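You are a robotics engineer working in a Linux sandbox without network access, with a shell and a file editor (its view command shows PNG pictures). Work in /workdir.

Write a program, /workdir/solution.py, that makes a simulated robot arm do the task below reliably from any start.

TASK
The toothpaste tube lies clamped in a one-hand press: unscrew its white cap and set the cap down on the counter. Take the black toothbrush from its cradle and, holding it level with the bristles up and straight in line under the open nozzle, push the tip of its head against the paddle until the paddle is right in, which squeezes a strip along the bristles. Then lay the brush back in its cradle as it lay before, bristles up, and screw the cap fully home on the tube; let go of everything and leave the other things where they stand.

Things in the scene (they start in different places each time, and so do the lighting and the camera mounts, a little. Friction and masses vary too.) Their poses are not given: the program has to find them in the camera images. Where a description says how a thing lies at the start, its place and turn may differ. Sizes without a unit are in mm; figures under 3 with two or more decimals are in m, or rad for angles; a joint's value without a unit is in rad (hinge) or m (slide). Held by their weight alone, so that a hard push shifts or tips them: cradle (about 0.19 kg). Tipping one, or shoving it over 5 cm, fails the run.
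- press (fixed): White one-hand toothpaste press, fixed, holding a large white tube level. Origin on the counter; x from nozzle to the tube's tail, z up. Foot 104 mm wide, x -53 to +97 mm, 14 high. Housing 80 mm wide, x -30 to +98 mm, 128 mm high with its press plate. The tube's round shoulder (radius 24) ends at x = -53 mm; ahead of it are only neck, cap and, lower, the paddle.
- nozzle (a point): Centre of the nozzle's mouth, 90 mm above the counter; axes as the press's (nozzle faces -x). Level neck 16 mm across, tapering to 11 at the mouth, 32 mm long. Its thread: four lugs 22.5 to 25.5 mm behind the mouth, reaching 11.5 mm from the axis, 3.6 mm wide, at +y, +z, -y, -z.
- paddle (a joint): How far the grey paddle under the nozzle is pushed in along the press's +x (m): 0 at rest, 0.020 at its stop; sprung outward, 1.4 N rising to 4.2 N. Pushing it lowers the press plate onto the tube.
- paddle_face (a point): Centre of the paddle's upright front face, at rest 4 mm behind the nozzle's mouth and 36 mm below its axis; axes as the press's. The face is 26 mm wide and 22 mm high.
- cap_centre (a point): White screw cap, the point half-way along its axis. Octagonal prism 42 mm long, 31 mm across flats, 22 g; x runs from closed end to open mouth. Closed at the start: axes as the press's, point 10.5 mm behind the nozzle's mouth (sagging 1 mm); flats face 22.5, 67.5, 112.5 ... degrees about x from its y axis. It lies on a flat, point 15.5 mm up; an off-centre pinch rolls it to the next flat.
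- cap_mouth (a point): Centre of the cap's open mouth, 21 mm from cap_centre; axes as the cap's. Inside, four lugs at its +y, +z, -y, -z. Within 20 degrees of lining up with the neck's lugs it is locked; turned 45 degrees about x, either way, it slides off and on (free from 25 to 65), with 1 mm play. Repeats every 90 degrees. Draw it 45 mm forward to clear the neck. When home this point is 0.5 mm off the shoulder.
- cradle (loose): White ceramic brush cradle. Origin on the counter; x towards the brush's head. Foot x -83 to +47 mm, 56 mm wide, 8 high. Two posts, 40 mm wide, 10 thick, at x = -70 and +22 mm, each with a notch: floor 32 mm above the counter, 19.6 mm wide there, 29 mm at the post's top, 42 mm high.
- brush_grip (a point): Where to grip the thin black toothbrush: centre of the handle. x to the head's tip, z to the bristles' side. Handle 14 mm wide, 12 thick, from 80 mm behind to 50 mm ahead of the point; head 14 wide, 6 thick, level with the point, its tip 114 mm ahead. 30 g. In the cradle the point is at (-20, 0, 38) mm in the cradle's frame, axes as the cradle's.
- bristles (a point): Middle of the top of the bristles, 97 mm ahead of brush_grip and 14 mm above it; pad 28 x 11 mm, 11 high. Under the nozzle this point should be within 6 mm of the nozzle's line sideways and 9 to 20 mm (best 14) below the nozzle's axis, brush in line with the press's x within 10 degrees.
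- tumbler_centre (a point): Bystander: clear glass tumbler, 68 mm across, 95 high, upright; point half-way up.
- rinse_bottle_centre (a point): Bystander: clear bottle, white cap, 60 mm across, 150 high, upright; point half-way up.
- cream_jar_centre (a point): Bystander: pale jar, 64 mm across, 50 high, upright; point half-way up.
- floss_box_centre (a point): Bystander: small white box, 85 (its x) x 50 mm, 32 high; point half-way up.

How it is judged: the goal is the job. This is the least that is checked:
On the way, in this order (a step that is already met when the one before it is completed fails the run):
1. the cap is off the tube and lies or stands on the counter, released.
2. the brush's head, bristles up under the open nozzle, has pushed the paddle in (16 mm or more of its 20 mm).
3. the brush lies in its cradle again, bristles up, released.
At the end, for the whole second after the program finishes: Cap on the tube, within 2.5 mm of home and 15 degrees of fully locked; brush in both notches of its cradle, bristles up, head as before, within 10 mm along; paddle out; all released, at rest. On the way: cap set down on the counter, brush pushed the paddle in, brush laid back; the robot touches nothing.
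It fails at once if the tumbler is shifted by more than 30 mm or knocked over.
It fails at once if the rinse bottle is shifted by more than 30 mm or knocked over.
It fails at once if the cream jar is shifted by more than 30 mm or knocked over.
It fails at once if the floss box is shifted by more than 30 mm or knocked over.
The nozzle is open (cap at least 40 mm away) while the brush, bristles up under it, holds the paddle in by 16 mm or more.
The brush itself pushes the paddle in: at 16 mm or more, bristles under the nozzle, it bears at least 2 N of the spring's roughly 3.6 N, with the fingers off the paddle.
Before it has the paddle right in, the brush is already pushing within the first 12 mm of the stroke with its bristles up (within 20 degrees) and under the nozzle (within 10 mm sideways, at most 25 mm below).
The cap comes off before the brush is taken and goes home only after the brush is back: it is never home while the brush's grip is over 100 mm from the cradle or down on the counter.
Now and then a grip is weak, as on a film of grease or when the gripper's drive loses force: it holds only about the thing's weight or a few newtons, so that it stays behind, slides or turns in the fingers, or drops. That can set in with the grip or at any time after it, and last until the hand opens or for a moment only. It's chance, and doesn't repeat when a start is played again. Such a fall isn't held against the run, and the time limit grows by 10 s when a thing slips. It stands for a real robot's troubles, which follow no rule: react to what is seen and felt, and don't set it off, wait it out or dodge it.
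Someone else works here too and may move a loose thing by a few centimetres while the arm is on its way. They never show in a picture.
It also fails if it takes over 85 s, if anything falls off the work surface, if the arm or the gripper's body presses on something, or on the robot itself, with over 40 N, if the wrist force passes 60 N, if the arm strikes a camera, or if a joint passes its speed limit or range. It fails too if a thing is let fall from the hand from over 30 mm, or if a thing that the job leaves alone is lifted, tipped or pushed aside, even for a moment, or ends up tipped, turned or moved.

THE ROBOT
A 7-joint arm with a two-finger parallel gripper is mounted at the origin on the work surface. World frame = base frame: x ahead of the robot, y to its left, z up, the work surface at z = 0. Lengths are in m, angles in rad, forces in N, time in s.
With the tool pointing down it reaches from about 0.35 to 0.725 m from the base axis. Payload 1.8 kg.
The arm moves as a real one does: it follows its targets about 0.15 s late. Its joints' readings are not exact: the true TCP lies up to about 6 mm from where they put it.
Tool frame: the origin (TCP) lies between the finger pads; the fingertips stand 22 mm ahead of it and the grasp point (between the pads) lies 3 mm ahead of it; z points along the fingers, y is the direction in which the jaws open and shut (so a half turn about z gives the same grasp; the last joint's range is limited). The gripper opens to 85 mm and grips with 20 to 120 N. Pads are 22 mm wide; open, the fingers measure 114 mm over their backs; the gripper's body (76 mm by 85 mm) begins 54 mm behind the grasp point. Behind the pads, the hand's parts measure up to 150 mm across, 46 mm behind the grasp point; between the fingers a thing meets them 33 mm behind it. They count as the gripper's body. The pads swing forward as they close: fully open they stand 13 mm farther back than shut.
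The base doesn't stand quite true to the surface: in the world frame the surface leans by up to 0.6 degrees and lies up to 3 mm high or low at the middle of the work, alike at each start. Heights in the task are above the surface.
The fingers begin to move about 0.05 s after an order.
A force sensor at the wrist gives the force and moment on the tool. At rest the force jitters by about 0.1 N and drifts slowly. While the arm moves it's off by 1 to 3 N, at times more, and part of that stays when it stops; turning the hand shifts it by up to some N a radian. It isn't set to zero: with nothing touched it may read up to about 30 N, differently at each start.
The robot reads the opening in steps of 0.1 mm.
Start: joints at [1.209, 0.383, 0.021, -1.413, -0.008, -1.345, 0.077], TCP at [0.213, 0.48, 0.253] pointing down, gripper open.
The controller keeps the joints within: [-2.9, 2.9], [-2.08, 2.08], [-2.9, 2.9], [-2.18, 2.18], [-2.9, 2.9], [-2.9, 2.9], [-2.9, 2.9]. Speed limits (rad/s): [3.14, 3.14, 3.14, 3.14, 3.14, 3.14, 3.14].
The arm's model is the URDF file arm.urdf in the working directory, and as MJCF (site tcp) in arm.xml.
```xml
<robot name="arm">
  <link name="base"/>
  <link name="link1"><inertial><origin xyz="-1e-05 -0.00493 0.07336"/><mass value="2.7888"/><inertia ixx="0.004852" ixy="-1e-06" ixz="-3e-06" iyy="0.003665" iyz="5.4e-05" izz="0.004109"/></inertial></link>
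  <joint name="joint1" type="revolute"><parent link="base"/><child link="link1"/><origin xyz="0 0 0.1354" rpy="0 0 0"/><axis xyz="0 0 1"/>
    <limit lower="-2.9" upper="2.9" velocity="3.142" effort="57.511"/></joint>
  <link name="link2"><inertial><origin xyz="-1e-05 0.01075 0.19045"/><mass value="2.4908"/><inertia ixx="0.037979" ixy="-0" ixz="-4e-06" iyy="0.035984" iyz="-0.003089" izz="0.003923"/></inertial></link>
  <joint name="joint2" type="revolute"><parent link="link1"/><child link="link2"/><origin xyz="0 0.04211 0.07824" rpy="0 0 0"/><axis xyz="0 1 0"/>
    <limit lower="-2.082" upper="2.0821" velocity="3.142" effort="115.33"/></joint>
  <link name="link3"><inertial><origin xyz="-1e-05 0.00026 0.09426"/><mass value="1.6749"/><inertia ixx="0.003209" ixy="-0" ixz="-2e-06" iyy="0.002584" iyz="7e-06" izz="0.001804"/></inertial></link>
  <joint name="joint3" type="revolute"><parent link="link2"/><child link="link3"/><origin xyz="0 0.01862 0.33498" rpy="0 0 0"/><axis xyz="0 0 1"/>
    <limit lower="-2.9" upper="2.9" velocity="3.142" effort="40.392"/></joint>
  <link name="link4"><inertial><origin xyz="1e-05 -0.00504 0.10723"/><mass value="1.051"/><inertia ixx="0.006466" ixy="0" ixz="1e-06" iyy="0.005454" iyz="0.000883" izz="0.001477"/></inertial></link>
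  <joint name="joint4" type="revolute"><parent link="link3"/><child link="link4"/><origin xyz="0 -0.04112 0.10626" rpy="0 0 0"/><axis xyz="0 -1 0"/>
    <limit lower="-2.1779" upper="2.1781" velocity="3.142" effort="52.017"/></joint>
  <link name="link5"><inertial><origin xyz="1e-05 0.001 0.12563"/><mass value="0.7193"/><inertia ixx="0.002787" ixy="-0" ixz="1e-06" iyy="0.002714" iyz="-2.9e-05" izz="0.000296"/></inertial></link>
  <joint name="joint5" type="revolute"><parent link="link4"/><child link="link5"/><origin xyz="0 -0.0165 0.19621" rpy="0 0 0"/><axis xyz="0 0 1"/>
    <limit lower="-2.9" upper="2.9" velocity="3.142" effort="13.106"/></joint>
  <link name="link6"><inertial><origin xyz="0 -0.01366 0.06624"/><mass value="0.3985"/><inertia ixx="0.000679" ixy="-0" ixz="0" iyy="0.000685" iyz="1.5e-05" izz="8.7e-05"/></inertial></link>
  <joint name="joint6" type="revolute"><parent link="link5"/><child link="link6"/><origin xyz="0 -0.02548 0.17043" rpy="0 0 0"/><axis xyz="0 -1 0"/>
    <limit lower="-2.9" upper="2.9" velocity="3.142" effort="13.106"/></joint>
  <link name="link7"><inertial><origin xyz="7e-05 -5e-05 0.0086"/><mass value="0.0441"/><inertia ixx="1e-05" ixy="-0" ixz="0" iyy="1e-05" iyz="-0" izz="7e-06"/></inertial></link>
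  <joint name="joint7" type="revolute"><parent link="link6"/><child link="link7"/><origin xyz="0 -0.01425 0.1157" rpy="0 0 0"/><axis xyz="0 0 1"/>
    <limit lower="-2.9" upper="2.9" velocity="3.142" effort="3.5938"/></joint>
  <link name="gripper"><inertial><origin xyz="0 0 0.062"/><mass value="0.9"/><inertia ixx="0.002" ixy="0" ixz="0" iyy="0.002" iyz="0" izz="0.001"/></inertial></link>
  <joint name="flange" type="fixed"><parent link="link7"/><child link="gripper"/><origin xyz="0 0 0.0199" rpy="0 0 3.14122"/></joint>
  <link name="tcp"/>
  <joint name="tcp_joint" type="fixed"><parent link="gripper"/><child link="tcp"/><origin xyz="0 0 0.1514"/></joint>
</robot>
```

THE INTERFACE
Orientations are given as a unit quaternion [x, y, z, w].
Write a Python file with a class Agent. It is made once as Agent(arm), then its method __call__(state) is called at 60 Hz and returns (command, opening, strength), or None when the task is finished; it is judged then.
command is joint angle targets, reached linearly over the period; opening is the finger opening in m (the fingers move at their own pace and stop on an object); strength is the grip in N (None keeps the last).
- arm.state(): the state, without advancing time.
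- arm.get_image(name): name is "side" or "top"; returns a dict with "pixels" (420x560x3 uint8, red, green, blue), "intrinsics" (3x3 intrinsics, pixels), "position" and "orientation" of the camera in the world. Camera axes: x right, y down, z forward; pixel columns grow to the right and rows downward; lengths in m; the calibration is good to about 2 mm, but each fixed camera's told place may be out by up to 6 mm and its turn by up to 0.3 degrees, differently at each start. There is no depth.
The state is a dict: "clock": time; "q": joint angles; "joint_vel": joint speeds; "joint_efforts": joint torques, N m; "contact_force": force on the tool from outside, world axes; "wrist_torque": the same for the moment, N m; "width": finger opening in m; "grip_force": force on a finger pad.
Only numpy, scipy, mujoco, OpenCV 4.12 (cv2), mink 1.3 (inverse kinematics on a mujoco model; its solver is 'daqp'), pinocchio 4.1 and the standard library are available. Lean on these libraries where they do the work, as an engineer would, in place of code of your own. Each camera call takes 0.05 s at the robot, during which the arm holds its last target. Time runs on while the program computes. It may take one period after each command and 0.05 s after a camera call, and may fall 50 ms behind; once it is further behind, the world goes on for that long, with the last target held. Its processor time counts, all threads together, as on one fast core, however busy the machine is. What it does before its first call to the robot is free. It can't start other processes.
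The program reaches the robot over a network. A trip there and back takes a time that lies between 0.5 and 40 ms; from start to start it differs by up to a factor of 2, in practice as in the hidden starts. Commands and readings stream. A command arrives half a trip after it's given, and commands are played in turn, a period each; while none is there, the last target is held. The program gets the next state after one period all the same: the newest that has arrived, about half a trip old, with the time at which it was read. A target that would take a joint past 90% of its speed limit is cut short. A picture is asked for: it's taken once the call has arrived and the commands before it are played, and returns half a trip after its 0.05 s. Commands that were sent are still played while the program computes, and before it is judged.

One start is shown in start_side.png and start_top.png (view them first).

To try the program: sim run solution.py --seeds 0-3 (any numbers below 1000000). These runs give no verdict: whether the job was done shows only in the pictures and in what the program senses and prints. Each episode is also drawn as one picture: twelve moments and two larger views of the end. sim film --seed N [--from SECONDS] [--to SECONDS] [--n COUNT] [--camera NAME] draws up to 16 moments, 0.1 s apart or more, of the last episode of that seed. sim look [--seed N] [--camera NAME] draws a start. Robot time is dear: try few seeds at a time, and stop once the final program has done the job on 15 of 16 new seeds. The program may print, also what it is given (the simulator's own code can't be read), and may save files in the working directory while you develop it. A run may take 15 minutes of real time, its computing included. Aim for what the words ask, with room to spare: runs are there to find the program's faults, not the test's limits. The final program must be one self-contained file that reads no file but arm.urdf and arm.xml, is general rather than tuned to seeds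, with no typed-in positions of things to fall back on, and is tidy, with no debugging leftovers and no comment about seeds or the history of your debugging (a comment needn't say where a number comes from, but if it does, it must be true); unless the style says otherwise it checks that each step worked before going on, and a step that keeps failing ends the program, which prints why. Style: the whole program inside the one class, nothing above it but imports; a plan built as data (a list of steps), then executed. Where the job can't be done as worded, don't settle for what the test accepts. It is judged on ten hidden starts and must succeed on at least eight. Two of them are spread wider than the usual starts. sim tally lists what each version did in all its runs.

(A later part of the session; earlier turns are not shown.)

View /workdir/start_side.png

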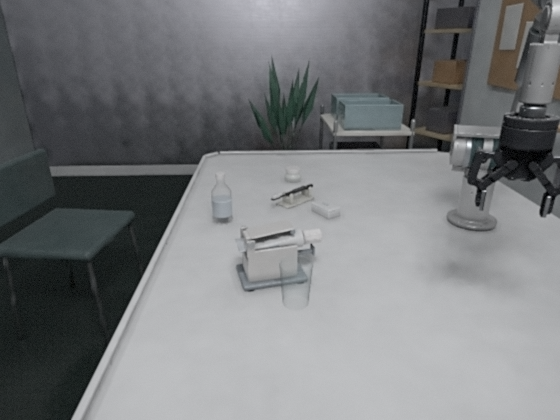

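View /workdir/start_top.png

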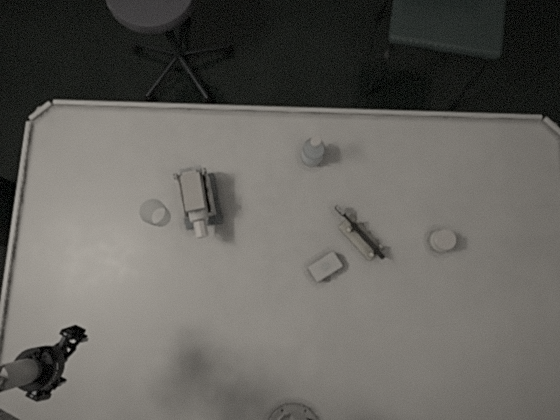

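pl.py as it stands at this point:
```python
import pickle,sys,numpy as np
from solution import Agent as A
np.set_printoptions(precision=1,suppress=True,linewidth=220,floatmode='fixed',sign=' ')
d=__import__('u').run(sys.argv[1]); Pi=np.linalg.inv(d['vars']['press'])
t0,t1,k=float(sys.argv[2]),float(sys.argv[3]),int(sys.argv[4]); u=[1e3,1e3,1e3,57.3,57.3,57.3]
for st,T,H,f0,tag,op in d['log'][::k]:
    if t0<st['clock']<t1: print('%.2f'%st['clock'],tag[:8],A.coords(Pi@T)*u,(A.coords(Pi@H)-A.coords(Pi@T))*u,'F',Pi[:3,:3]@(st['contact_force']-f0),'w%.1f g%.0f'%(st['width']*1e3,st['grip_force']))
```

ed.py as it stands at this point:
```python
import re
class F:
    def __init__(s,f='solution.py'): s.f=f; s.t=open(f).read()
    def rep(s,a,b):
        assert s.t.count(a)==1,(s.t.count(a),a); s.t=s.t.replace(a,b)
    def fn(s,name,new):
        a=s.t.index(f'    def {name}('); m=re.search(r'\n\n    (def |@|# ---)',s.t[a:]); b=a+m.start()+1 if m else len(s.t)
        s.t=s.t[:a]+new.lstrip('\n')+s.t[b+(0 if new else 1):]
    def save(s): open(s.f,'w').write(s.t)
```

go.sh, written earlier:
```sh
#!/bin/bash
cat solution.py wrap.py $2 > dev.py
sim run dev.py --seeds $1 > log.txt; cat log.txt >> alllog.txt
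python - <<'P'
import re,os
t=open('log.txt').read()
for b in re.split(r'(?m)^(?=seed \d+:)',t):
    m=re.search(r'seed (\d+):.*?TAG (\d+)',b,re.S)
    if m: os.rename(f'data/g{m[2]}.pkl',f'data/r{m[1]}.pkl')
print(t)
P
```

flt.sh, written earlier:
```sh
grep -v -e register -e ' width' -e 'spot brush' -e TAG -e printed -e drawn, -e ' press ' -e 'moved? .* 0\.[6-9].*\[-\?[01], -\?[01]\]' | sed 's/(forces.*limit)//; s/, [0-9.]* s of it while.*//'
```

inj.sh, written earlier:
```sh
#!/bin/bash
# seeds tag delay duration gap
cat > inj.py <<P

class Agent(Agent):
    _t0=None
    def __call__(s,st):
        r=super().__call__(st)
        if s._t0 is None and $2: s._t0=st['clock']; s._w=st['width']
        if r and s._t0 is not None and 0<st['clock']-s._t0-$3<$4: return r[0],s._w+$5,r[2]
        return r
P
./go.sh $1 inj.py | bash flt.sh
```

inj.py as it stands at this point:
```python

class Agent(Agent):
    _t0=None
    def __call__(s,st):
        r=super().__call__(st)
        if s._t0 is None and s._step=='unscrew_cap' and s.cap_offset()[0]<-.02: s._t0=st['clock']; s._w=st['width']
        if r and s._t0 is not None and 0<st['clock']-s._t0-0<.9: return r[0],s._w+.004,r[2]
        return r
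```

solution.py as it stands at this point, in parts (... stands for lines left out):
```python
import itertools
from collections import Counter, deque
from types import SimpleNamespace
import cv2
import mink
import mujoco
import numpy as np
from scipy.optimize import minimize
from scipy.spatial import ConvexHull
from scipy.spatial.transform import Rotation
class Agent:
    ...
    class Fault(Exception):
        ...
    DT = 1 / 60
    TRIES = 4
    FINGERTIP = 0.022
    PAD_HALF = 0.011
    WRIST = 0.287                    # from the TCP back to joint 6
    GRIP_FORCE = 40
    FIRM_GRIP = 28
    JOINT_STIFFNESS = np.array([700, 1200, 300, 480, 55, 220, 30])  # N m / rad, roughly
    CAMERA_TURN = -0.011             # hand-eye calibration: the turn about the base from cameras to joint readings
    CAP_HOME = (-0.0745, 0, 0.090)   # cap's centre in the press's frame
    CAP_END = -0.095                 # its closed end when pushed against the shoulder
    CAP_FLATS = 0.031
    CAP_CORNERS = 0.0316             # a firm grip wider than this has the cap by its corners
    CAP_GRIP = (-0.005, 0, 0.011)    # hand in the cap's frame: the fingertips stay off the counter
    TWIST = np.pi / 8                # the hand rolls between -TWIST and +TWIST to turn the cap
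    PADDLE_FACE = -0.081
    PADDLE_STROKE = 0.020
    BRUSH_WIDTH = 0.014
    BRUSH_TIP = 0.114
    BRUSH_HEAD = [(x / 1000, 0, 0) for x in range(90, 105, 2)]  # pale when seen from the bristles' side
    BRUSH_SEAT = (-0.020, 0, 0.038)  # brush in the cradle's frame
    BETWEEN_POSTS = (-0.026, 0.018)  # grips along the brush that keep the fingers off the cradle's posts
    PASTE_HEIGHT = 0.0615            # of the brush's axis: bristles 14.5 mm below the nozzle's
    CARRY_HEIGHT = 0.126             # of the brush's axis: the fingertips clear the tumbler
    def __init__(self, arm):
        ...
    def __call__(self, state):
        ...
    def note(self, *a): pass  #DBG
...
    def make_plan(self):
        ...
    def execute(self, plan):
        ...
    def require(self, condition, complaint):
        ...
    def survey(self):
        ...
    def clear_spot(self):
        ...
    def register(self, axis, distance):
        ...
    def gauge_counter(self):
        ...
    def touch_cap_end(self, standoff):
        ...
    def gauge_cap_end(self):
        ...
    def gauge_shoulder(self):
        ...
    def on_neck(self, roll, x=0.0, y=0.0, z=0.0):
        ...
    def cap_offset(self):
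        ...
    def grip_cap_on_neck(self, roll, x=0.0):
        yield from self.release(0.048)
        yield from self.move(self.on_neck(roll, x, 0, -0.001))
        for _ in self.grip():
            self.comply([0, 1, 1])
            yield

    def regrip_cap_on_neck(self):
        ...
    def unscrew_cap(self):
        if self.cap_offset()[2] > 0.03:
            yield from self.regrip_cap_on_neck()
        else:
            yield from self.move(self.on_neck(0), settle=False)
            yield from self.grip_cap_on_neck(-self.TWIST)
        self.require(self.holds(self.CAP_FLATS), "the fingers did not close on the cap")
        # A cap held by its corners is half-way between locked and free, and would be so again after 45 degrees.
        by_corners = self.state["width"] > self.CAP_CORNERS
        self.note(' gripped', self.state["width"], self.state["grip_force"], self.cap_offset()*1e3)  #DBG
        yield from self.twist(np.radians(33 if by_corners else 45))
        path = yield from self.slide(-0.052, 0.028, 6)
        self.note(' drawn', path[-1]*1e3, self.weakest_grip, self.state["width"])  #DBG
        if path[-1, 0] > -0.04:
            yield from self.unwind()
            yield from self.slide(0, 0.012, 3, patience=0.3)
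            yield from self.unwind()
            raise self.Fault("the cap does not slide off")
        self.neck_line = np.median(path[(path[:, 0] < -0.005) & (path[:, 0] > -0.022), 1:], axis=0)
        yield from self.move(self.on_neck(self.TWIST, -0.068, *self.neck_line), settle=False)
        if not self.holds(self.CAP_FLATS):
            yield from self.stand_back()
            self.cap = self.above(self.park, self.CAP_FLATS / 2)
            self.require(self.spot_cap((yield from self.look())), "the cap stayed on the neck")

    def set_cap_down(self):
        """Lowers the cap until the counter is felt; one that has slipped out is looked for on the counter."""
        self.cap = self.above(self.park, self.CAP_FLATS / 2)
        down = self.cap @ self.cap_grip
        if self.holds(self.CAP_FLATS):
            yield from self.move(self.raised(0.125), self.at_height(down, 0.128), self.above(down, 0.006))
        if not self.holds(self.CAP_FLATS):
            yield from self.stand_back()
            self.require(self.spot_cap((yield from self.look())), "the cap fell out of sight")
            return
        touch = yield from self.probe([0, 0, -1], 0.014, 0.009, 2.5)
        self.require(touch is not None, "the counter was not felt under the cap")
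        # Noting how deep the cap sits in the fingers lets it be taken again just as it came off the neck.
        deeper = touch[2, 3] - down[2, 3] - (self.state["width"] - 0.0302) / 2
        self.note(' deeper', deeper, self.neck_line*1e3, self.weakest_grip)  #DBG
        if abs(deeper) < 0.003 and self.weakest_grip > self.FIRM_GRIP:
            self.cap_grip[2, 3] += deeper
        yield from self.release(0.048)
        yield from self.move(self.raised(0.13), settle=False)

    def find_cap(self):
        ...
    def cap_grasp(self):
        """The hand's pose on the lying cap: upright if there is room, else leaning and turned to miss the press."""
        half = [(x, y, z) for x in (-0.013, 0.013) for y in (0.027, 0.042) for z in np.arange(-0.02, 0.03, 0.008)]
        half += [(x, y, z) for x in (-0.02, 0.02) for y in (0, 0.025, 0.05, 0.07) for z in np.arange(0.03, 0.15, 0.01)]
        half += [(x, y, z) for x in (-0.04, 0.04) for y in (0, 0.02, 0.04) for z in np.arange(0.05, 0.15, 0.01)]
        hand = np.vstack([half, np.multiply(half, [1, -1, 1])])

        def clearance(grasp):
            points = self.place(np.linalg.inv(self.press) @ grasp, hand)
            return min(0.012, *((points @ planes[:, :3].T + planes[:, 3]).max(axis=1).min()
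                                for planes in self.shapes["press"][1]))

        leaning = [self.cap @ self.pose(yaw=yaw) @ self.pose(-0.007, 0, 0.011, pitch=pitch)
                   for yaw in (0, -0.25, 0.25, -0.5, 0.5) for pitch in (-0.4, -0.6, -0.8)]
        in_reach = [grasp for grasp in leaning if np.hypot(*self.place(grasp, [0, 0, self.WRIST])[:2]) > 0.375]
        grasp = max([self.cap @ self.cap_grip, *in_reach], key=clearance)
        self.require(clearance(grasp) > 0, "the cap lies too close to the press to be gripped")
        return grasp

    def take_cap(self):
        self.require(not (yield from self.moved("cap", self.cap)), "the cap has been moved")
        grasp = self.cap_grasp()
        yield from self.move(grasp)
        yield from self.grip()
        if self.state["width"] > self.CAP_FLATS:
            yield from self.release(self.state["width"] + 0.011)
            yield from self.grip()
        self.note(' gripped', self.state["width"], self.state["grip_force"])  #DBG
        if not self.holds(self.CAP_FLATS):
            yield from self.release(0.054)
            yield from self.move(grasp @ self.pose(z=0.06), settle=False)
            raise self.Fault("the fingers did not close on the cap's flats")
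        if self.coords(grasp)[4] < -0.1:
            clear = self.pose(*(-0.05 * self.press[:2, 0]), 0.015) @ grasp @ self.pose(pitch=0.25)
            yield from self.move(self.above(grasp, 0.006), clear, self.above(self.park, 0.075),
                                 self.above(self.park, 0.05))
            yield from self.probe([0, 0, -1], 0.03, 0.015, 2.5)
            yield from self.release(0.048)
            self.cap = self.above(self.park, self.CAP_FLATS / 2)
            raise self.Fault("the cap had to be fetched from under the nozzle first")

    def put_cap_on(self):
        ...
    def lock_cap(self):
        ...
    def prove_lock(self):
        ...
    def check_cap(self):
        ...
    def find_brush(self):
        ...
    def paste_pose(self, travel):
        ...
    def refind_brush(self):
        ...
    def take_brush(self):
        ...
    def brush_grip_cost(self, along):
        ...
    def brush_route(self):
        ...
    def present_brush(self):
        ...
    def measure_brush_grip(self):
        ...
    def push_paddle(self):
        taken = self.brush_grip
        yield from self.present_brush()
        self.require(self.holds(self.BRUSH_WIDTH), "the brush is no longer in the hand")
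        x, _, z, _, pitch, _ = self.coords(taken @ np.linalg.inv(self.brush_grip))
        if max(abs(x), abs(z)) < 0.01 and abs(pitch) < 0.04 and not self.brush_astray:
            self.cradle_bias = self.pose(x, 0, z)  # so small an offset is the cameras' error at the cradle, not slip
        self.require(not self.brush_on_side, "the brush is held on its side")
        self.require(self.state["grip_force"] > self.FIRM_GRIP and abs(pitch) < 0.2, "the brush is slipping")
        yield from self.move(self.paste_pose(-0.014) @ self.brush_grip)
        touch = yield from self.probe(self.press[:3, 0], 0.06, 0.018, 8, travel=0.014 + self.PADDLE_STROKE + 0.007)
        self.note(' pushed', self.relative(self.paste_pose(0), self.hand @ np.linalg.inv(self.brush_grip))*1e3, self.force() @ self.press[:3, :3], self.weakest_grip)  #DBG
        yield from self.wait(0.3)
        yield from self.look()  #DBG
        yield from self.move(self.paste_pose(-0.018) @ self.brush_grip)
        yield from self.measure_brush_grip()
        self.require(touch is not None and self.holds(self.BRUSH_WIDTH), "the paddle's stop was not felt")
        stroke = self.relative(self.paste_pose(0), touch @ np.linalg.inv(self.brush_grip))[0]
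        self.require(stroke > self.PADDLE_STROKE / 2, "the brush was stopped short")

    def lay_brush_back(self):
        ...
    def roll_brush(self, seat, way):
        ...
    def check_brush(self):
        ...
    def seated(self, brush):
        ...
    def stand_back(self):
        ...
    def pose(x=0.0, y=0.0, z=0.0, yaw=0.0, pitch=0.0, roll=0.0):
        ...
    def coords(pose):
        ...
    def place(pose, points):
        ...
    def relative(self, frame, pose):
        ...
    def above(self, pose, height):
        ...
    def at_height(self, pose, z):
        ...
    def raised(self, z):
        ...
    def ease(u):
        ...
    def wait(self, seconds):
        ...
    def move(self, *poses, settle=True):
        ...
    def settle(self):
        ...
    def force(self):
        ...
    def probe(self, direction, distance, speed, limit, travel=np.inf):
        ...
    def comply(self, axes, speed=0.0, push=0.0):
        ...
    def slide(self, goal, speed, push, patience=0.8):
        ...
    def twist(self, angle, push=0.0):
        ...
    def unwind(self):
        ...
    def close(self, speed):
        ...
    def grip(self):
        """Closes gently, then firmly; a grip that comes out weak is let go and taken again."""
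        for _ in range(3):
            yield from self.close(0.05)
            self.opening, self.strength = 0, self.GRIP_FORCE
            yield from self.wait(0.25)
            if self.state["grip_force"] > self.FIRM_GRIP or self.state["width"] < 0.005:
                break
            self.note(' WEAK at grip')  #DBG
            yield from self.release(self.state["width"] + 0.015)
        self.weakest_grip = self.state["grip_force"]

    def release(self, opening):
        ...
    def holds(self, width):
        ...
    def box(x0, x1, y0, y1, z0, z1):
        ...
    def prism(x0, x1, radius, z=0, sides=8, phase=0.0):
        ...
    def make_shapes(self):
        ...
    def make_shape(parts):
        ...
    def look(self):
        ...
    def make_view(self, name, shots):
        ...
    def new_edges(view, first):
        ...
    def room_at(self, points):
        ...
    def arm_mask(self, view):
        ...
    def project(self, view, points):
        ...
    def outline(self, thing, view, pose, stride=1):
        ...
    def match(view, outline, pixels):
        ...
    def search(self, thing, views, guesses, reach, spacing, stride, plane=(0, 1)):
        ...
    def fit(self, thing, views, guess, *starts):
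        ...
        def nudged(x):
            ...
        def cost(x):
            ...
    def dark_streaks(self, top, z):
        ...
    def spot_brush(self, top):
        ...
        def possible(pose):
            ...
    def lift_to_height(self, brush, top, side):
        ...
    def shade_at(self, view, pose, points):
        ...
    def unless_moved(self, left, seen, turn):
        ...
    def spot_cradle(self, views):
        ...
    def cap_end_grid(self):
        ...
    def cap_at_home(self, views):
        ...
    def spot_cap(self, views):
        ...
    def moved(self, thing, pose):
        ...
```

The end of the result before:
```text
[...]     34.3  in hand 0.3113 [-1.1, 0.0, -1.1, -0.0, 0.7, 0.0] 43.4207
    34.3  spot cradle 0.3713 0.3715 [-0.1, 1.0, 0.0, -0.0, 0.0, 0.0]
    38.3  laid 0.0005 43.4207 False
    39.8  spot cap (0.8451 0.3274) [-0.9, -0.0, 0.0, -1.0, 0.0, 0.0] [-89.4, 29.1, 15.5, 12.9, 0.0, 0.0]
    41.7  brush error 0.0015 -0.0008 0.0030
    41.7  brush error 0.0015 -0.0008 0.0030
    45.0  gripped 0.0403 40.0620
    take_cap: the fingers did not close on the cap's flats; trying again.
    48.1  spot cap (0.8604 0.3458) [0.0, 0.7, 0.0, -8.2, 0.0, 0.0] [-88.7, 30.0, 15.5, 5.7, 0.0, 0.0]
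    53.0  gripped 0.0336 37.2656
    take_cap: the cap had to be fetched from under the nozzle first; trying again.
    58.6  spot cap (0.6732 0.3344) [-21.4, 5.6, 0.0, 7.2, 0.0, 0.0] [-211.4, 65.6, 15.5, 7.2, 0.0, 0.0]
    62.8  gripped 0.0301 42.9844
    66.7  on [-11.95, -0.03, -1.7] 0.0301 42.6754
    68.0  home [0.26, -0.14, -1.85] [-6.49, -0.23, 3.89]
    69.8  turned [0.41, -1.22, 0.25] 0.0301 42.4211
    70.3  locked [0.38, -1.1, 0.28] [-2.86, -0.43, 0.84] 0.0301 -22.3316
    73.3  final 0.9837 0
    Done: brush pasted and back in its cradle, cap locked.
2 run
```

```bash
cd /workdir; sim film --seed 19 --from 41 --to 54 --n 16 --camera side; python pl.py 19 41.5 45 12
```

```text
picture: /workdir/pics/part_1_19.png
42.17  moved? [-151.9   56.6   63.8    3.8  -45.8    0.0] [ 2.3  5.1  6.8 -0.7 12.7 -5.7] F [-0.4 -0.3  0.7] w54.0 g0
42.37  moved? [-127.8   58.3   40.3    3.8  -45.8    0.0] [-11.7   5.4  22.1  -0.5  11.1  -5.1] F [ 0.6  0.2  0.6] w54.0 g0
42.57  moved? [-113.7   59.0   26.6    3.8  -45.8   -0.0] [-7.5  3.4 26.3  1.0  7.4 -3.5] F [-2.8  0.6 12.3] w54.0 g5
42.77  moved? [-113.6   59.0   26.5    3.8  -45.8   -0.0] [18.4 -0.6 24.2  0.3  1.4 -1.6] F [-9.0 -2.3 40.5] w54.0 g20
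42.97  moved? [-113.6   59.0   26.5    3.8  -45.8   -0.0] [20.4 -0.8 24.0  0.4  0.6 -1.3] F [-9.8 -2.1 40.4] w54.0 g20
43.17  moved? [-113.6   59.0   26.5    3.8  -45.8   -0.0] [20.5 -0.8 24.0  0.4  0.6 -1.2] F [-9.7 -2.2 40.1] w54.0 g20
43.37  moved? [-113.6   59.0   26.5    3.8  -45.8   -0.0] [20.5 -0.8 24.0  0.4  0.6 -1.2] F [-9.6 -2.2 40.2] w54.0 g20
43.57  moved? [-113.6   59.0   26.5    3.8  -45.8   -0.0] [20.6  1.6 24.5  0.5  0.5 -1.1] F [ 0.2  0.1  2.6] w49.0 g21
43.77  moved? [-113.6   59.0   26.5    3.8  -45.8   -0.0] [20.8  6.2 25.3  1.0  0.3 -1.0] F [-0.2  1.4  4.9] w38.9 g23
43.97  moved? [-113.6   59.0   26.5    3.8  -45.8   -0.0] [20.8 10.6 25.9  1.8  0.2 -1.1] F [ 0.6  5.3  4.6] w28.9 g23
44.17  moved? [-113.6   59.0   26.5    3.8  -45.8   -0.0] [20.6 14.7 26.3  2.5  0.1 -1.2] F [ 4.5  9.5  2.6] w19.0 g21
44.37  moved? [-113.6   59.0   26.5    3.8  -45.8   -0.0] [21.1 16.6 26.6  2.9 -0.0 -1.3] F [ 9.6 11.7 -3.7] w9.2 g18
44.57  moved? [-113.6   59.0   26.5    3.8  -45.8   -0.0] [21.7 13.4 26.4  2.4  0.1 -1.3] F [ 5.0  6.0 -1.5] w0.0 g19
44.77  gripped [-113.6   59.0   26.5    3.8  -45.8   -0.0] [21.6 13.4 26.4  2.4  0.1 -1.3] F [ 4.9  5.9 -1.0] w-0.0 g19
44.97  gripped [-113.6   59.0   26.5    3.8  -45.8   -0.0] [23.2  3.3 26.4  1.1  0.1 -1.4] F [-1.0 -0.1  1.3] w20.5 g20
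```

View /workdir/pics/part_1_19.png

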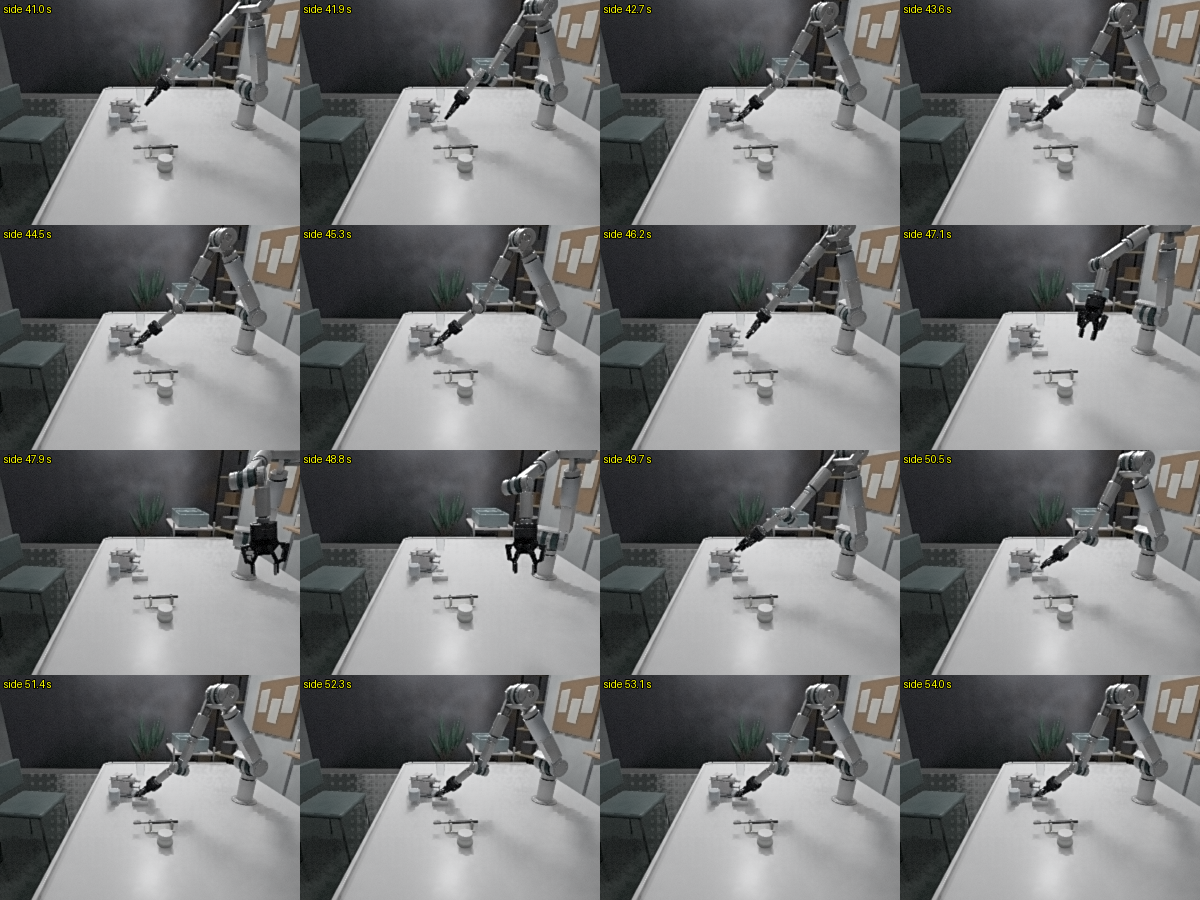

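```bash
cd /workdir; cat > e.py <<'P'
from ed import F
f=F()
f.rep("""            return min(0.012, *((points @ planes[:, :3].T + planes[:, 3]).max(axis=1).min()
                                for planes in self.shapes["press"][1]))
""","""            return min((points @ planes[:, :3].T + planes[:, 3]).max(axis=1).min()
                       for planes in self.shapes["press"][1])

        def merit(grasp):
            fingertips = self.place(grasp, [(0, y, -0.011) for y in (-0.038, 0.038)])
            x, y, _ = self.place(np.linalg.inv(self.press), fingertips).T
            room = np.where((x > -0.12) & (abs(y) < 0.07), 1, self.room_at(fingertips))
            return min(0.008, clearance(grasp)) + 0.3 * min(0.015, *room) - 0.004 * abs(self.relative(self.cap, grasp)[3])
""")
f.rep("""        leaning = [self.cap @ self.pose(yaw=yaw) @ self.pose(-0.007, 0, 0.011, pitch=pitch)
                   for yaw in (0, -0.25, 0.25, -0.5, 0.5) for pitch in (-0.4, -0.6, -0.8)]
""","""        upright = self.cap @ self.cap_grip
        if clearance(upright) > 0.01:
            return upright
        leaning = [self.cap @ self.pose(yaw=yaw) @ self.pose(-0.007, 0, 0.011, pitch=pitch)
                   for yaw in (0, -0.2, 0.2, -0.4, 0.4) for pitch in (-0.4, -0.6, -0.8)]
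""")
f.rep("max([self.cap @ self.cap_grip, *in_reach], key=clearance)","max([upright, *in_reach], key=merit)")
f.rep("""            return min(0.008, clearance(grasp)) + 0.3 * min(0.015, *room) - 0.004 * abs(self.relative(self.cap, grasp)[3])
""","""            askew = abs(self.relative(self.cap, grasp)[3])
            return min(0.008, clearance(grasp)) + 0.3 * min(0.015, *room) - 0.004 * askew
""")
f.rep("""        grasp = self.cap_grasp()
        yield from self.move(grasp)
""","""        grasp = self.cap_grasp()
        leaning = self.coords(grasp)[4] < -0.1
        if leaning:
            yield from self.settle()
            yield from self.probe(-grasp[:3, 2], 0.06, 0.045, 6)
        else:
            yield from self.move(grasp)
""")
f.rep("        if self.coords(grasp)[4] < -0.1:\n            clear","        if leaning:\n            clear")
f.save()
P
python e.py; bash inj.sh 19,21 "s._step=='unscrew_cap' and s.cap_offset()[0]<-.02" 0 .9 .004
```

```text
seed 19: stopped at 85.00 s: out of time (85.0 s
  peaks : {'wrist_N': 11.13, 'joint_speed': 0.95}
    15.0  gripped 0.0301 44.8981 [-0.1, -0.1, -0.86]
    18.8  drawn [-52.13, -2.42, -1.37] 0.0000 0.0120
    21.4  spot cap (0.2586 0.1282) [48.1, 67.4, 0.0, 16.7, 0.0, 0.0] [-131.9, -2.6, 15.5, 16.7, 0.0, 0.0]
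    21.4  spot cap (0.8160 0.4635) [85.9, 94.3, 0.0, -75.1, 0.0, 0.0] [-94.1, 24.3, 15.5, -75.1, 0.0, 0.0]
    22.3  spot cap (0.2271 0.1542) [43.8, 70.0, 0.0, -70.7, 0.0, 0.0] [-136.2, 0.0, 15.5, -70.7, 0.0, 0.0]
    22.3  spot cap (0.8087 0.4645) [86.7, 94.8, 0.0, -71.0, 0.0, 0.0] [-93.3, 24.8, 15.5, -71.0, 0.0, 0.0]
    22.9  brush [519.1, 294.8, 39.3, 3.0, 0.0, 0.0]
    26.6  gripped 0.0130 43.3620 0.0020
    29.4  in hand 0.3151 [-1.0, -0.0, 2.4, 0.0, 0.2, 0.0] 43.1605
    32.4  pushed [19.95, 0.5, -0.72, -3.53, 6.86, 1.92] [-8.89, -0.81, 2.05] 43.1583
    34.2  in hand 0.3062 [-1.1, 0.0, 0.0, -0.0, -0.1, 0.0] 43.0762
    34.2  spot cradle 0.3454 0.3457 [0.1, -0.4, 0.0, -0.1, 0.0, 0.0]
    38.4  laid 0.0002 43.0762 False
    39.8  spot cap (0.8527 0.5080) [0.4, -0.6, 0.0, -4.8, 0.0, 0.0] [-93.7, 24.3, 15.5, -75.8, 0.0, 0.0]
    41.9  brush error 0.0011 0.0001 0.0042
    41.9  brush error 0.0011 0.0001 0.0042
    46.4  gripped 0.0420 40.2150
    take_cap: the fingers did not close on the cap's flats; trying again.
    49.8  spot cap (0.8677 0.5265) [-4.2, 0.3, 0.0, -2.7, 0.0, 0.0] [-94.4, 28.9, 15.5, -73.7, 0.0, 0.0]
    56.0  gripped 0.0412 40.1533
    take_cap: the fingers did not close on the cap's flats; trying again.
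    59.3  spot cap (0.9111 0.5698) [-5.5, -0.4, 0.0, -0.6, 0.0, 0.0] [-95.5, 29.9, 15.5, -71.6, 0.0, 0.0]
    65.7  gripped 0.0340 37.2358
    take_cap: the cap had to be fetched from under the nozzle first; trying again.
    72.0  spot cap (1.1191 0.5280) [-24.3, -4.2, 0.0, -0.8, 0.0, 0.0] [-204.3, -74.2, 15.5, -0.8, 0.0, 0.0]
    76.5  WEAK at grip
    77.7  gripped 0.0301 43.0951
    81.3  on [-11.83, 1.14, -1.18] 0.0301 42.7618
    82.0  home [-7.52, 1.1, -1.33] [-6.46, 0.53, 4.23]
    83.8  turned [0.47, 0.74, 0.98] 0.0301 42.6766
    84.1  home [0.52, 0.77, 0.95] [-5.05, 2.48, 0.76]
seed 21: ran (67.53 s
  peaks : {'wrist_N': 9.22, 'joint_speed': 0.91}
    14.2  gripped 0.0300 46.0010 [-0.32, 0.27, -0.97]
    18.0  drawn [-52.08, 2.4, -3.05] 0.0000 0.0157
    20.4  spot cap (0.3432 0.1885) [39.8, -57.3, 0.0, -74.9, 0.0, 0.0] [-150.2, 2.7, 15.5, -74.9, 0.0, 0.0]
    20.4  spot cap (0.8939 0.3831) [91.8, -38.7, 0.0, -3.2, 0.0, 0.0] [-98.2, 21.3, 15.5, -3.2, 0.0, 0.0]
    21.3  spot cap (0.4672 0.2690) [53.6, -71.9, 0.0, -18.4, 0.0, 0.0] [-136.4, -11.9, 15.5, -18.4, 0.0, 0.0]
    21.3  spot cap (0.8899 0.3784) [91.7, -38.5, 0.0, -1.8, 0.0, 0.0] [-98.3, 21.5, 15.5, -1.8, 0.0, 0.0]
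    21.9  brush [521.7, -58.5, 41.3, -36.2, 0.0, 0.0]
    26.3  gripped 0.0129 43.6379 0.0020
    29.1  in hand 0.3029 [2.4, 0.0, 1.7, -0.0, 0.4, -0.0] 43.3976
    31.9  pushed [21.8, 1.41, -0.86, -5.19, 9.78, 3.39] [-8.7, -1.03, 1.25] 43.3976
    34.0  in hand 0.3005 [-1.0, 0.0, -0.4, -0.0, 0.0, 0.0] 43.3325
    34.0  spot cradle 0.3728 0.3730 [-0.3, 1.1, 0.0, 0.0, 0.0, 0.0]
    38.1  laid -0.0003 43.3325 False
    39.5  spot cap (0.8929 0.3805) [-0.2, -0.1, 0.0, -1.6, 0.0, 0.0] [-98.5, 21.4, 15.5, -3.4, 0.0, 0.0]
    41.5  brush error 0.0010 -0.0011 0.0042
    41.5  brush error 0.0010 -0.0011 0.0042
    44.7  gripped 0.0301 45.1737
    take_cap: the cap had to be fetched from under the nozzle first; trying again.
    50.4  spot cap (0.6700 0.2921) [-24.1, 2.6, 0.0, 1.1, 0.0, 0.0] [-214.1, 62.6, 15.5, 1.1, 0.0, 0.0]
    54.1  gripped 0.0301 43.0224
    58.2  on [-11.92, -0.09, -1.74] 0.0301 42.6815
    58.8  home [-8.15, -0.12, -1.82] [-6.54, -0.49, 3.97]
    60.6  turned [-0.07, -1.16, 0.45] 0.0301 42.5177
    60.9  home [-0.09, -1.15, 0.51] [-5.03, 1.94, -0.35]
    62.7  turned [-0.33, -0.89, 0.06] 0.0301 42.4655
    63.1  locked [-0.34, -0.63, 0.17] [-2.35, 0.02, -2.46] 0.0301 22.5120
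    66.2  final 0.9628 0
    Done: brush pasted and back in its cradle, cap locked.
2 run
```

```bash
cd /workdir; cat > e.py <<'P'
from ed import F
f=F()
f.rep("""        if self.state["width"] > self.CAP_FLATS:
            yield from self.release(self.state["width"] + 0.011)""","""        if self.state["width"] > self.CAP_FLATS and not leaning:
            yield from self.release(self.state["width"] + 0.011)""")
f.rep("""        if not self.holds(self.CAP_FLATS):
            yield from self.release(0.054)""","""        if not (self.holds(self.CAP_FLATS) or leaning and self.CAP_FLATS < self.state["width"] < 0.044):
            yield from self.release(0.054)""")
f.rep("""            yield from self.release(0.048)
            self.cap = self.above""","""            yield from self.release(0.054)
            self.cap = self.above""")
f.rep("    def take_cap(self):\n",'    def take_cap(self):\n        """Grips the cap by its flats. One that only a leaning hand can reach is first carried to the clear spot."""\n')
f.save()
P
python e.py; bash inj.sh 19 "s._step=='unscrew_cap' and s.cap_offset()[0]<-.02" 0 .9 .004
```

```text
seed 19: ran (68.28 s
  peaks : {'wrist_N': 11.14, 'joint_speed': 0.91}
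    15.1  gripped 0.0301 45.4100 [-0.09, -0.1, -0.88]
    18.8  drawn [-52.08, -0.97, -1.33] 0.0000 0.0095
    21.4  spot cap (0.3218 0.1876) [33.4, 65.6, 0.0, -85.6, 0.0, 0.0] [-146.6, -4.4, 15.5, -85.6, 0.0, 0.0]
    21.4  spot cap (1.0203 0.5126) [75.8, 49.7, 0.0, -57.2, 0.0, 0.0] [-104.2, -20.3, 15.5, -57.2, 0.0, 0.0]
    22.4  spot cap (0.3480 0.1635) [34.3, 59.2, 0.0, -73.2, 0.0, 0.0] [-145.7, -10.8, 15.5, -73.2, 0.0, 0.0]
    22.4  spot cap (1.0124 0.5062) [76.0, 49.3, 0.0, -56.8, 0.0, 0.0] [-104.0, -20.7, 15.5, -56.8, 0.0, 0.0]
    22.9  brush [519.4, 294.8, 39.3, 3.0, 0.0, 0.0]
    26.7  gripped 0.0130 43.3799 0.0020
    29.4  in hand 0.3152 [-2.6, 0.0, 2.3, 0.0, -0.1, 0.0] 43.1747
    32.2  pushed [18.74, 0.47, -0.79, -3.93, 7.7, 1.91] [-8.45, -0.92, 1.66] 43.1324
    34.1  in hand 0.3158 [0.9, 0.0, 0.0, -0.0, 0.2, -0.0] 43.0670
    34.1  spot cradle 0.3508 0.3510 [-0.1, -0.4, 0.0, -0.1, 0.0, 0.0]
    38.2  laid 0.0002 43.0670 False
    39.7  spot cap (1.0200 0.5156) [-0.8, 0.3, 0.0, -0.0, 0.0, 0.0] [-104.2, -19.9, 15.5, -56.8, 0.0, 0.0]
    41.8  brush error -0.0012 0.0006 -0.0020
    41.8  brush error -0.0012 0.0006 -0.0020
    44.9  gripped 0.0346 36.6904
    take_cap: the cap had to be fetched from under the nozzle first; trying again.
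    50.5  spot cap (1.1277 0.5687) [-20.4, -0.4, 0.0, -14.2, 0.0, 0.0] [-200.4, -70.4, 15.5, -14.2, 0.0, 0.0]
    55.0  gripped 0.0301 42.9826
    58.5  on [-11.37, 0.83, -1.09] 0.0301 42.5936
    59.4  home [-6.13, 0.57, -1.18] [-6.75, 0.87, 4.47]
    61.1  turned [1.87, 0.47, 1.38] 0.0301 42.5221
    61.4  home [1.94, -0.21, 0.58] [-4.72, 2.6, 0.22]
    63.2  turned [1.71, 1.17, 0.38] 0.0301 42.1964
    63.7  locked [1.7, 1.33, -0.11] [-0.78, -1.4, -0.46] 0.0301 22.3921
    67.0  final 0.9552 0
    Done: brush pasted and back in its cradle, cap locked.
1 run
```

```bash
cd /workdir; python -m py_compile solution.py && grep -c '#DBG' solution.py; cat > fake.py <<'P'

class Agent(Agent):
    _done=False
    def lay_brush_back(s):
        yield from super().lay_brush_back()
        if not s._done:
            s._done=True
            seat=s.brush@s.cradle_bias
            yield from s.move(s.above(seat,.03))
            yield from s.roll_brush(seat, 1 if s.outward>0 else -1)
            yield from s.move(s.raised(0.15), settle=False)
P
./go.sh 25 fake.py | bash flt.sh
```

```text
31
seed 25: stopped at 85.00 s: out of time (85.0 s
  peaks : {'wrist_N': 14.38, 'joint_speed': 0.93}
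    15.2  gripped 0.0300 45.5595 [-0.08, -0.1, -0.83]
    18.9  drawn [-52.36, 1.42, -1.01] 44.4397 0.0300
    22.0  deeper 0.0005 [0.91, -1.05] 44.4397
    23.4  brush [439.1, -192.9, 40.7, 26.0, 0.0, 0.0]
    27.7  gripped 0.0129 43.7685 0.0020
    30.5  in hand 0.2986 [-5.0, 0.0, -0.2, -0.0, 0.1, -0.0] 43.3761
    33.1  pushed [17.88, 0.62, -0.78, -3.9, 7.69, 2.05] [-8.54, -0.49, 1.29] 43.3674
    35.1  in hand 0.3035 [1.0, 0.0, -0.1, 0.0, -0.2, -0.0] 43.3195
    35.1  spot cradle 0.3977 0.4006 [0.5, -0.5, 0.0, -0.1, 0.0, 0.0]
    39.3  laid 0.0000 43.3195 False
    44.1  roll 0.0151
    48.7  spot cap (0.9575 0.4783) [3.4, -0.0, 0.0, -3.5, 0.0, 0.0] [-256.6, 90.0, 15.5, -3.5, 0.0, 0.0]
    50.9  brush error -0.0026 -0.0025 0.0025
    50.9  brush error -0.0026 -0.0025 0.0025
    check_brush: the brush's bristles are not up; trying again.
    52.9  brush [438.0, -196.3, 40.7, 26.2, 0.0, 0.0]
    57.5  gripped 0.0109 44.1124 0.0020
    60.2  in hand 0.3250 [-4.1, 0.0, 0.5, -0.0, 0.4, -0.0] 43.7965
    60.2  spot cradle 0.3395 0.3980 [3.2, 1.9, 0.0, -0.4, 0.0, 0.0]
    64.7  laid 0.0008 43.7965 False
    67.5  roll 0.0146
    72.0  spot cap (0.9524 0.4702) [3.5, 0.2, 0.0, -3.0, 0.0, 0.0] [-256.5, 90.2, 15.5, -3.0, 0.0, 0.0]
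    74.2  brush error -0.0003 0.0022 -0.0193
    74.2  brush error -0.0003 0.0022 -0.0193
    76.4  gripped 0.0301 43.2355
    80.2  on [-12.0, 0.43, -1.08] 0.0301 42.7555
    81.4  home [-0.78, 0.5, -1.21] [-7.0, -0.81, 5.25]
    83.2  turned [-0.43, -0.78, -0.09] 0.0301 42.7555
    83.7  locked [-0.47, -0.73, -0.12] [-3.68, -0.15, 0.04] 0.0301 -22.4360
1 run
```

```bash
cd /workdir; cat sh.py; tail -3 log.txt; ls -t pics | head -5
```

```text
import sys
from off import *
from u import crop
def views(seed):
    d=__import__('u').run(seed); a=A(None); vars(a).update(d['vars']); out=[]
    for s in d['shots']:
        a.camera_shift[s['name']]=s['shift']; a.hand=s['hand']; a.state=dict(width=s['width']); a.sensed.update(s['q'])
        v=a.make_view(s['name'],s['shots']); v.px=np.mean([x['pixels'] for x in s['shots']],0); v.t=s['t']; v.name=s['name']; v.hand=s['hand']; v.tag=s.get('tag'); out.append(v)
    return a,out
def tile(a,v,p,r=40,z=4,things=()):
    c=np.clip(a.project(v,p).astype(int),r,[559-r,419-r]); im=crop(v.px,c[0],c[1],r,z).copy()
    m=cv2.resize(np.uint8(v.hidden[c[1]-r:c[1]+r,c[0]-r:c[0]+r]),None,fx=z,fy=z,interpolation=0); cv2.drawContours(im,cv2.findContours(m,1,1)[0],-1,(0,160,0))
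    for th,T in things:
        for q in (a.outline(th,v,T).pixels-c+r+.5)*z-.5: cv2.circle(im,np.int32(q.round()).tolist(),1,(0,0,255),-1)
    cv2.putText(im,'%.1f'%v.t,(3,15),0,.5,(255,0,0)); return im
def sheet(ims,n=6,f='pics/z.png'):
    ims=ims+[ims[0]*0]*(-len(ims)%n); cv2.imwrite(f,np.vstack([np.hstack(ims[i:i+n]) for i in range(0,len(ims),n)]))
if __name__=='__main__':
    a,V=views(sys.argv[1]); ims=[]
    for v in V[2:]: ims.append(tile(a,v,a.place(v.hand,[.03,0,-.03]) if v.hand[2,3]<.125 else a.place(a.press,[-.12,0,.04])))
    for v in V[6:8]+V[-6:-4]: ims.append(tile(a,v,a.cradle[:3,3]))
    sheet(ims)
    83.7  locked [-0.47, -0.73, -0.12] [-3.68, -0.15, 0.04] 0.0301 -22.4360
seed 25 drawn, picture: /workdir/pics/film_131_25.png
1 run
film_131_25.png
film_130_19.png
film_129_21.png
film_129_19.png
part_1_19.png
```

```bash
cd /workdir; cat > t.py <<'P'
from sh import *
a,V=views('25')
sheet([tile(a,v,a.place(a.cradle,[.01,0,.04]),45,4) for n in('top','side') for v in V if v.name==n and (23<v.t<24 or 52<v.t<53.5 or 73.5<v.t<74.3)],3)
P
python t.py
```

View /workdir/pics/z.png

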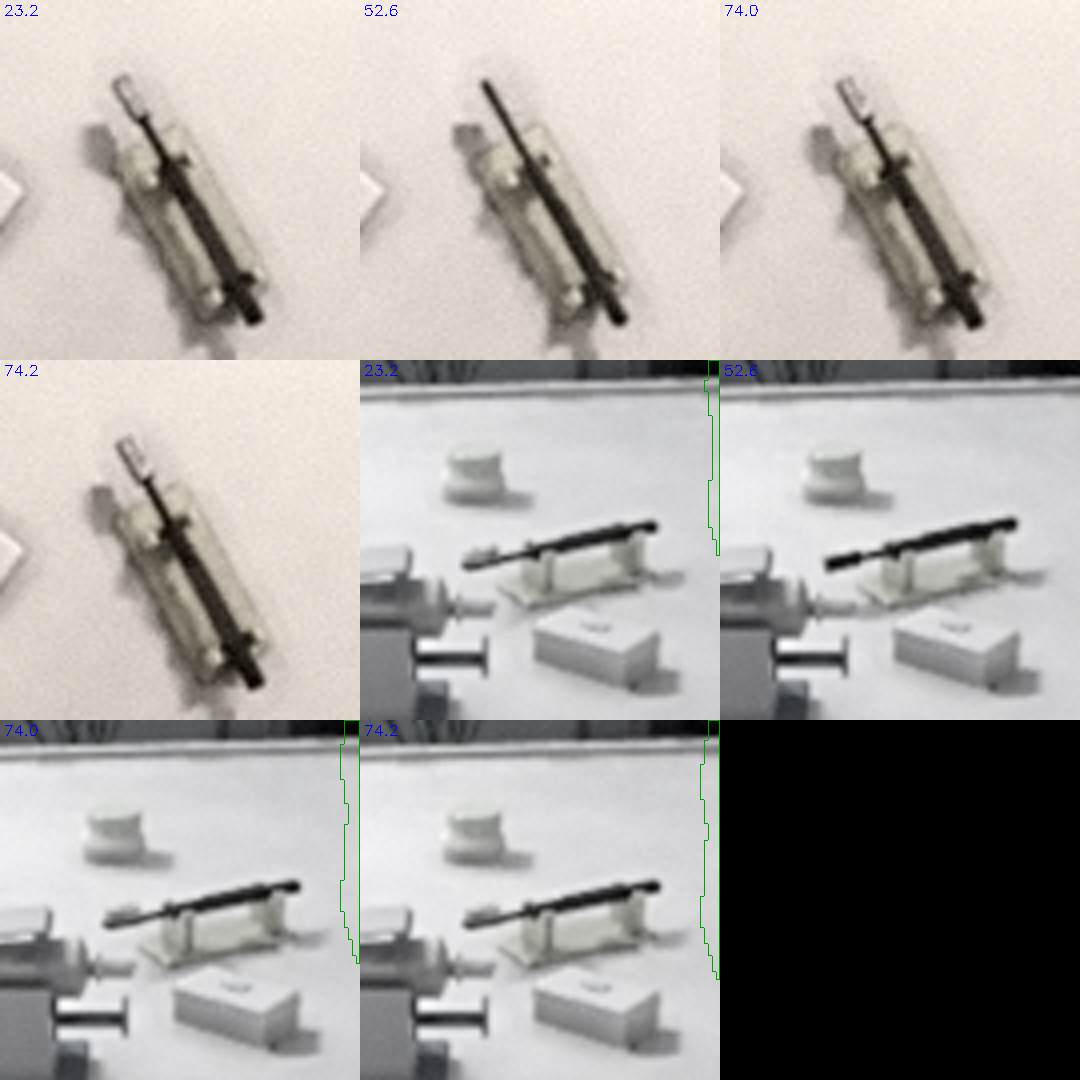

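```bash
cd /workdir; cat > e.py <<'P'
from ed import F
f=F()
f.rep("        yield from self.wait(0.3)\n        yield from self.look()  #DBG\n","        yield from self.wait(0.5)\n")
f.rep("""            self.note(' WEAK at grip')  #DBG
""","""            print("The grip came out weak; gripping again.")
""")
f.rep(""""the brush was stopped short")
""",""""the brush was stopped short")
        print(f"The brush met the paddle's stop about {1000 * stroke:.0f} mm in.")
""")
f.save()
P
python e.py; cp solution.py dbg.py; grep -v '#DBG' dbg.py > solution.py; python -m py_compile solution.py; awk 'length>120' solution.py; python -m pyflakes solution.py 2>&1 | head; grep -n -i -e 'note(' -e seed -e debug solution.py; sed -n 74,95p solution.py; sim run solution.py --seeds 100-103 | tee -a final.txt
```

```text

    def __call__(self, state):
        self.state = state
        self.sensed.update(state["q"])
        self.hand = self.sensed.get_transform_frame_to_world("tcp", "site").as_matrix() * [1, -1, -1, 1]
        self.weakest_grip = min(self.weakest_grip, state["grip_force"])
        try:
            next(self.program)
        except StopIteration:
            return None
        self.tool_task.set_target(mink.SE3.from_matrix(self.target * [1, -1, -1, 1]))
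        for _ in range(2):
            step = mink.solve_ik(self.ik, [self.tool_task, self.elbow_task], 1.0, "daqp", 1e-4, limits=self.limits)
            self.ik.integrate_inplace(step, 1.0)
        return self.ik.q.copy(), self.opening, self.strength

    # ------------------------------------------------------------------ plan

    def make_plan(self):
        """The steps in order, each with the steps to go through before it is tried again."""
        retake_brush = [self.stand_back, self.find_brush, self.take_brush]
        retake_cap = [self.stand_back, self.find_cap, self.take_cap]
seed 100: ran (58.95 s, 2.02 s of it while the program computed)
  peaks (forces smoothed over 0.04 s; joint_speed as a share of its limit): {'wrist_N': 9.59, 'joint_speed': 0.65}
  printed:
    The grip came out weak; gripping again.
    The brush met the paddle's stop about 16 mm in.
    Done: brush pasted and back in its cradle, cap locked.
seed 101: ran (61.63 s, 2.34 s of it while the program computed)
  peaks (forces smoothed over 0.04 s; joint_speed as a share of its limit): {'wrist_N': 9.83, 'joint_speed': 0.53}
  printed:
    The brush met the paddle's stop about 19 mm in.
    Done: brush pasted and back in its cradle, cap locked.
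seed 102: ran (57.61 s, 2.39 s of it while the program computed)
  peaks (forces smoothed over 0.04 s; joint_speed as a share of its limit): {'wrist_N': 11.25, 'joint_speed': 0.65}
  printed:
    The brush met the paddle's stop about 21 mm in.
    Done: brush pasted and back in its cradle, cap locked.
seed 103: ran (59.8 s, 2.41 s of it while the program computed)
  peaks (forces smoothed over 0.04 s; joint_speed as a share of its limit): {'wrist_N': 10.51, 'joint_speed': 0.54}
  printed:
    The grip came out weak; gripping again.
    The grip came out weak; gripping again.
    The brush met the paddle's stop about 21 mm in.
    Done: brush pasted and back in its cradle, cap locked.
seed 100 drawn, picture: /workdir/pics/film_135_100.png
seed 101 drawn, picture: /workdir/pics/film_135_101.png
seed 102 drawn, picture: /workdir/pics/film_135_102.png
seed 103 drawn, picture: /workdir/pics/film_135_103.png
4 run
```

View /workdir/pics/film_135_100.png

```bash
cd /workdir; grep ' pushed ' alllog.txt | sed 's/.*pushed \[\([-0-9.]*\),.*/\1/' | sort -n | tr '\n' ' '; echo; sim tally | tail -3; python -c "
import cv2;print(cv2.imread('pics/film_135_100.png').shape)"
```

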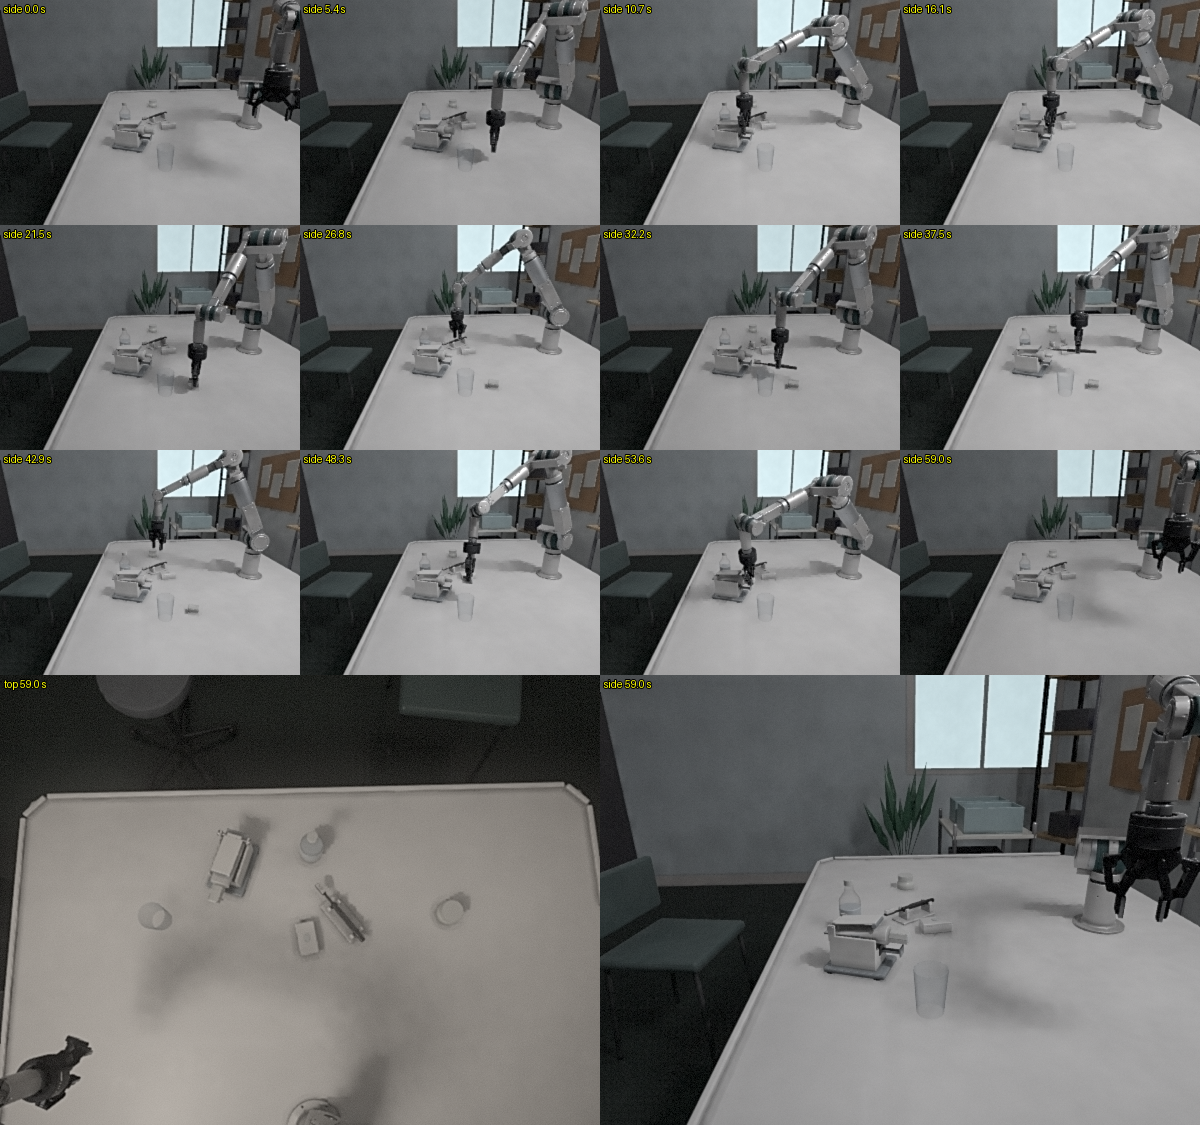

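```text
17.03 17.39     17.7 pushed False [-26.3, -17.6, 4.0, -0.1, 1.0, 22.3] 17.88 18.0 18.19 18.29 18.61 18.74 18.74 18.83 18.88 18.93 19.01 19.12 19.12 19.24 19.31 19.4 19.42 19.42 19.67 19.71 19.71 19.95 19.95 19.97 20.22 20.26 20.35 20.52 20.89 20.93 21.16 21.17     21.2 pushed False [-4.3, 0.8, -0.8, 0.1, 0.3, 22.5]     21.3 pushed False [0.2, 0.9, -1.8, -0.0, 0.3, 22.9] 21.32 21.48     21.8 pushed False [0.5, -0.4, -0.8, -0.1, 0.4, 22.5] 21.8 21.81 22.02 22.08 22.17     22.7 pushed False [1.7, 3.3, -2.6, -0.1, 0.0, 22.2] 26.15     28.6 pushed False [0.6, -15.0, 5.1, -0.0, 0.8, 22.7] 
version 24, dev.py: 1 runs, on seeds 19; peak wrist force 11 N, highest fall 42 mm, largest shift of a thing to be left alone 0 mm
version 25, dev.py: 1 runs, on seeds 25; peak wrist force 14 N, highest fall 0 mm, largest shift of a thing to be left alone 0 mm
version 26, solution.py as it stands: 4 runs, on seeds 100-103; peak wrist force 11 N, highest fall 0 mm, largest shift of a thing to be left alone 0 mm
(1125, 1200, 3)
```

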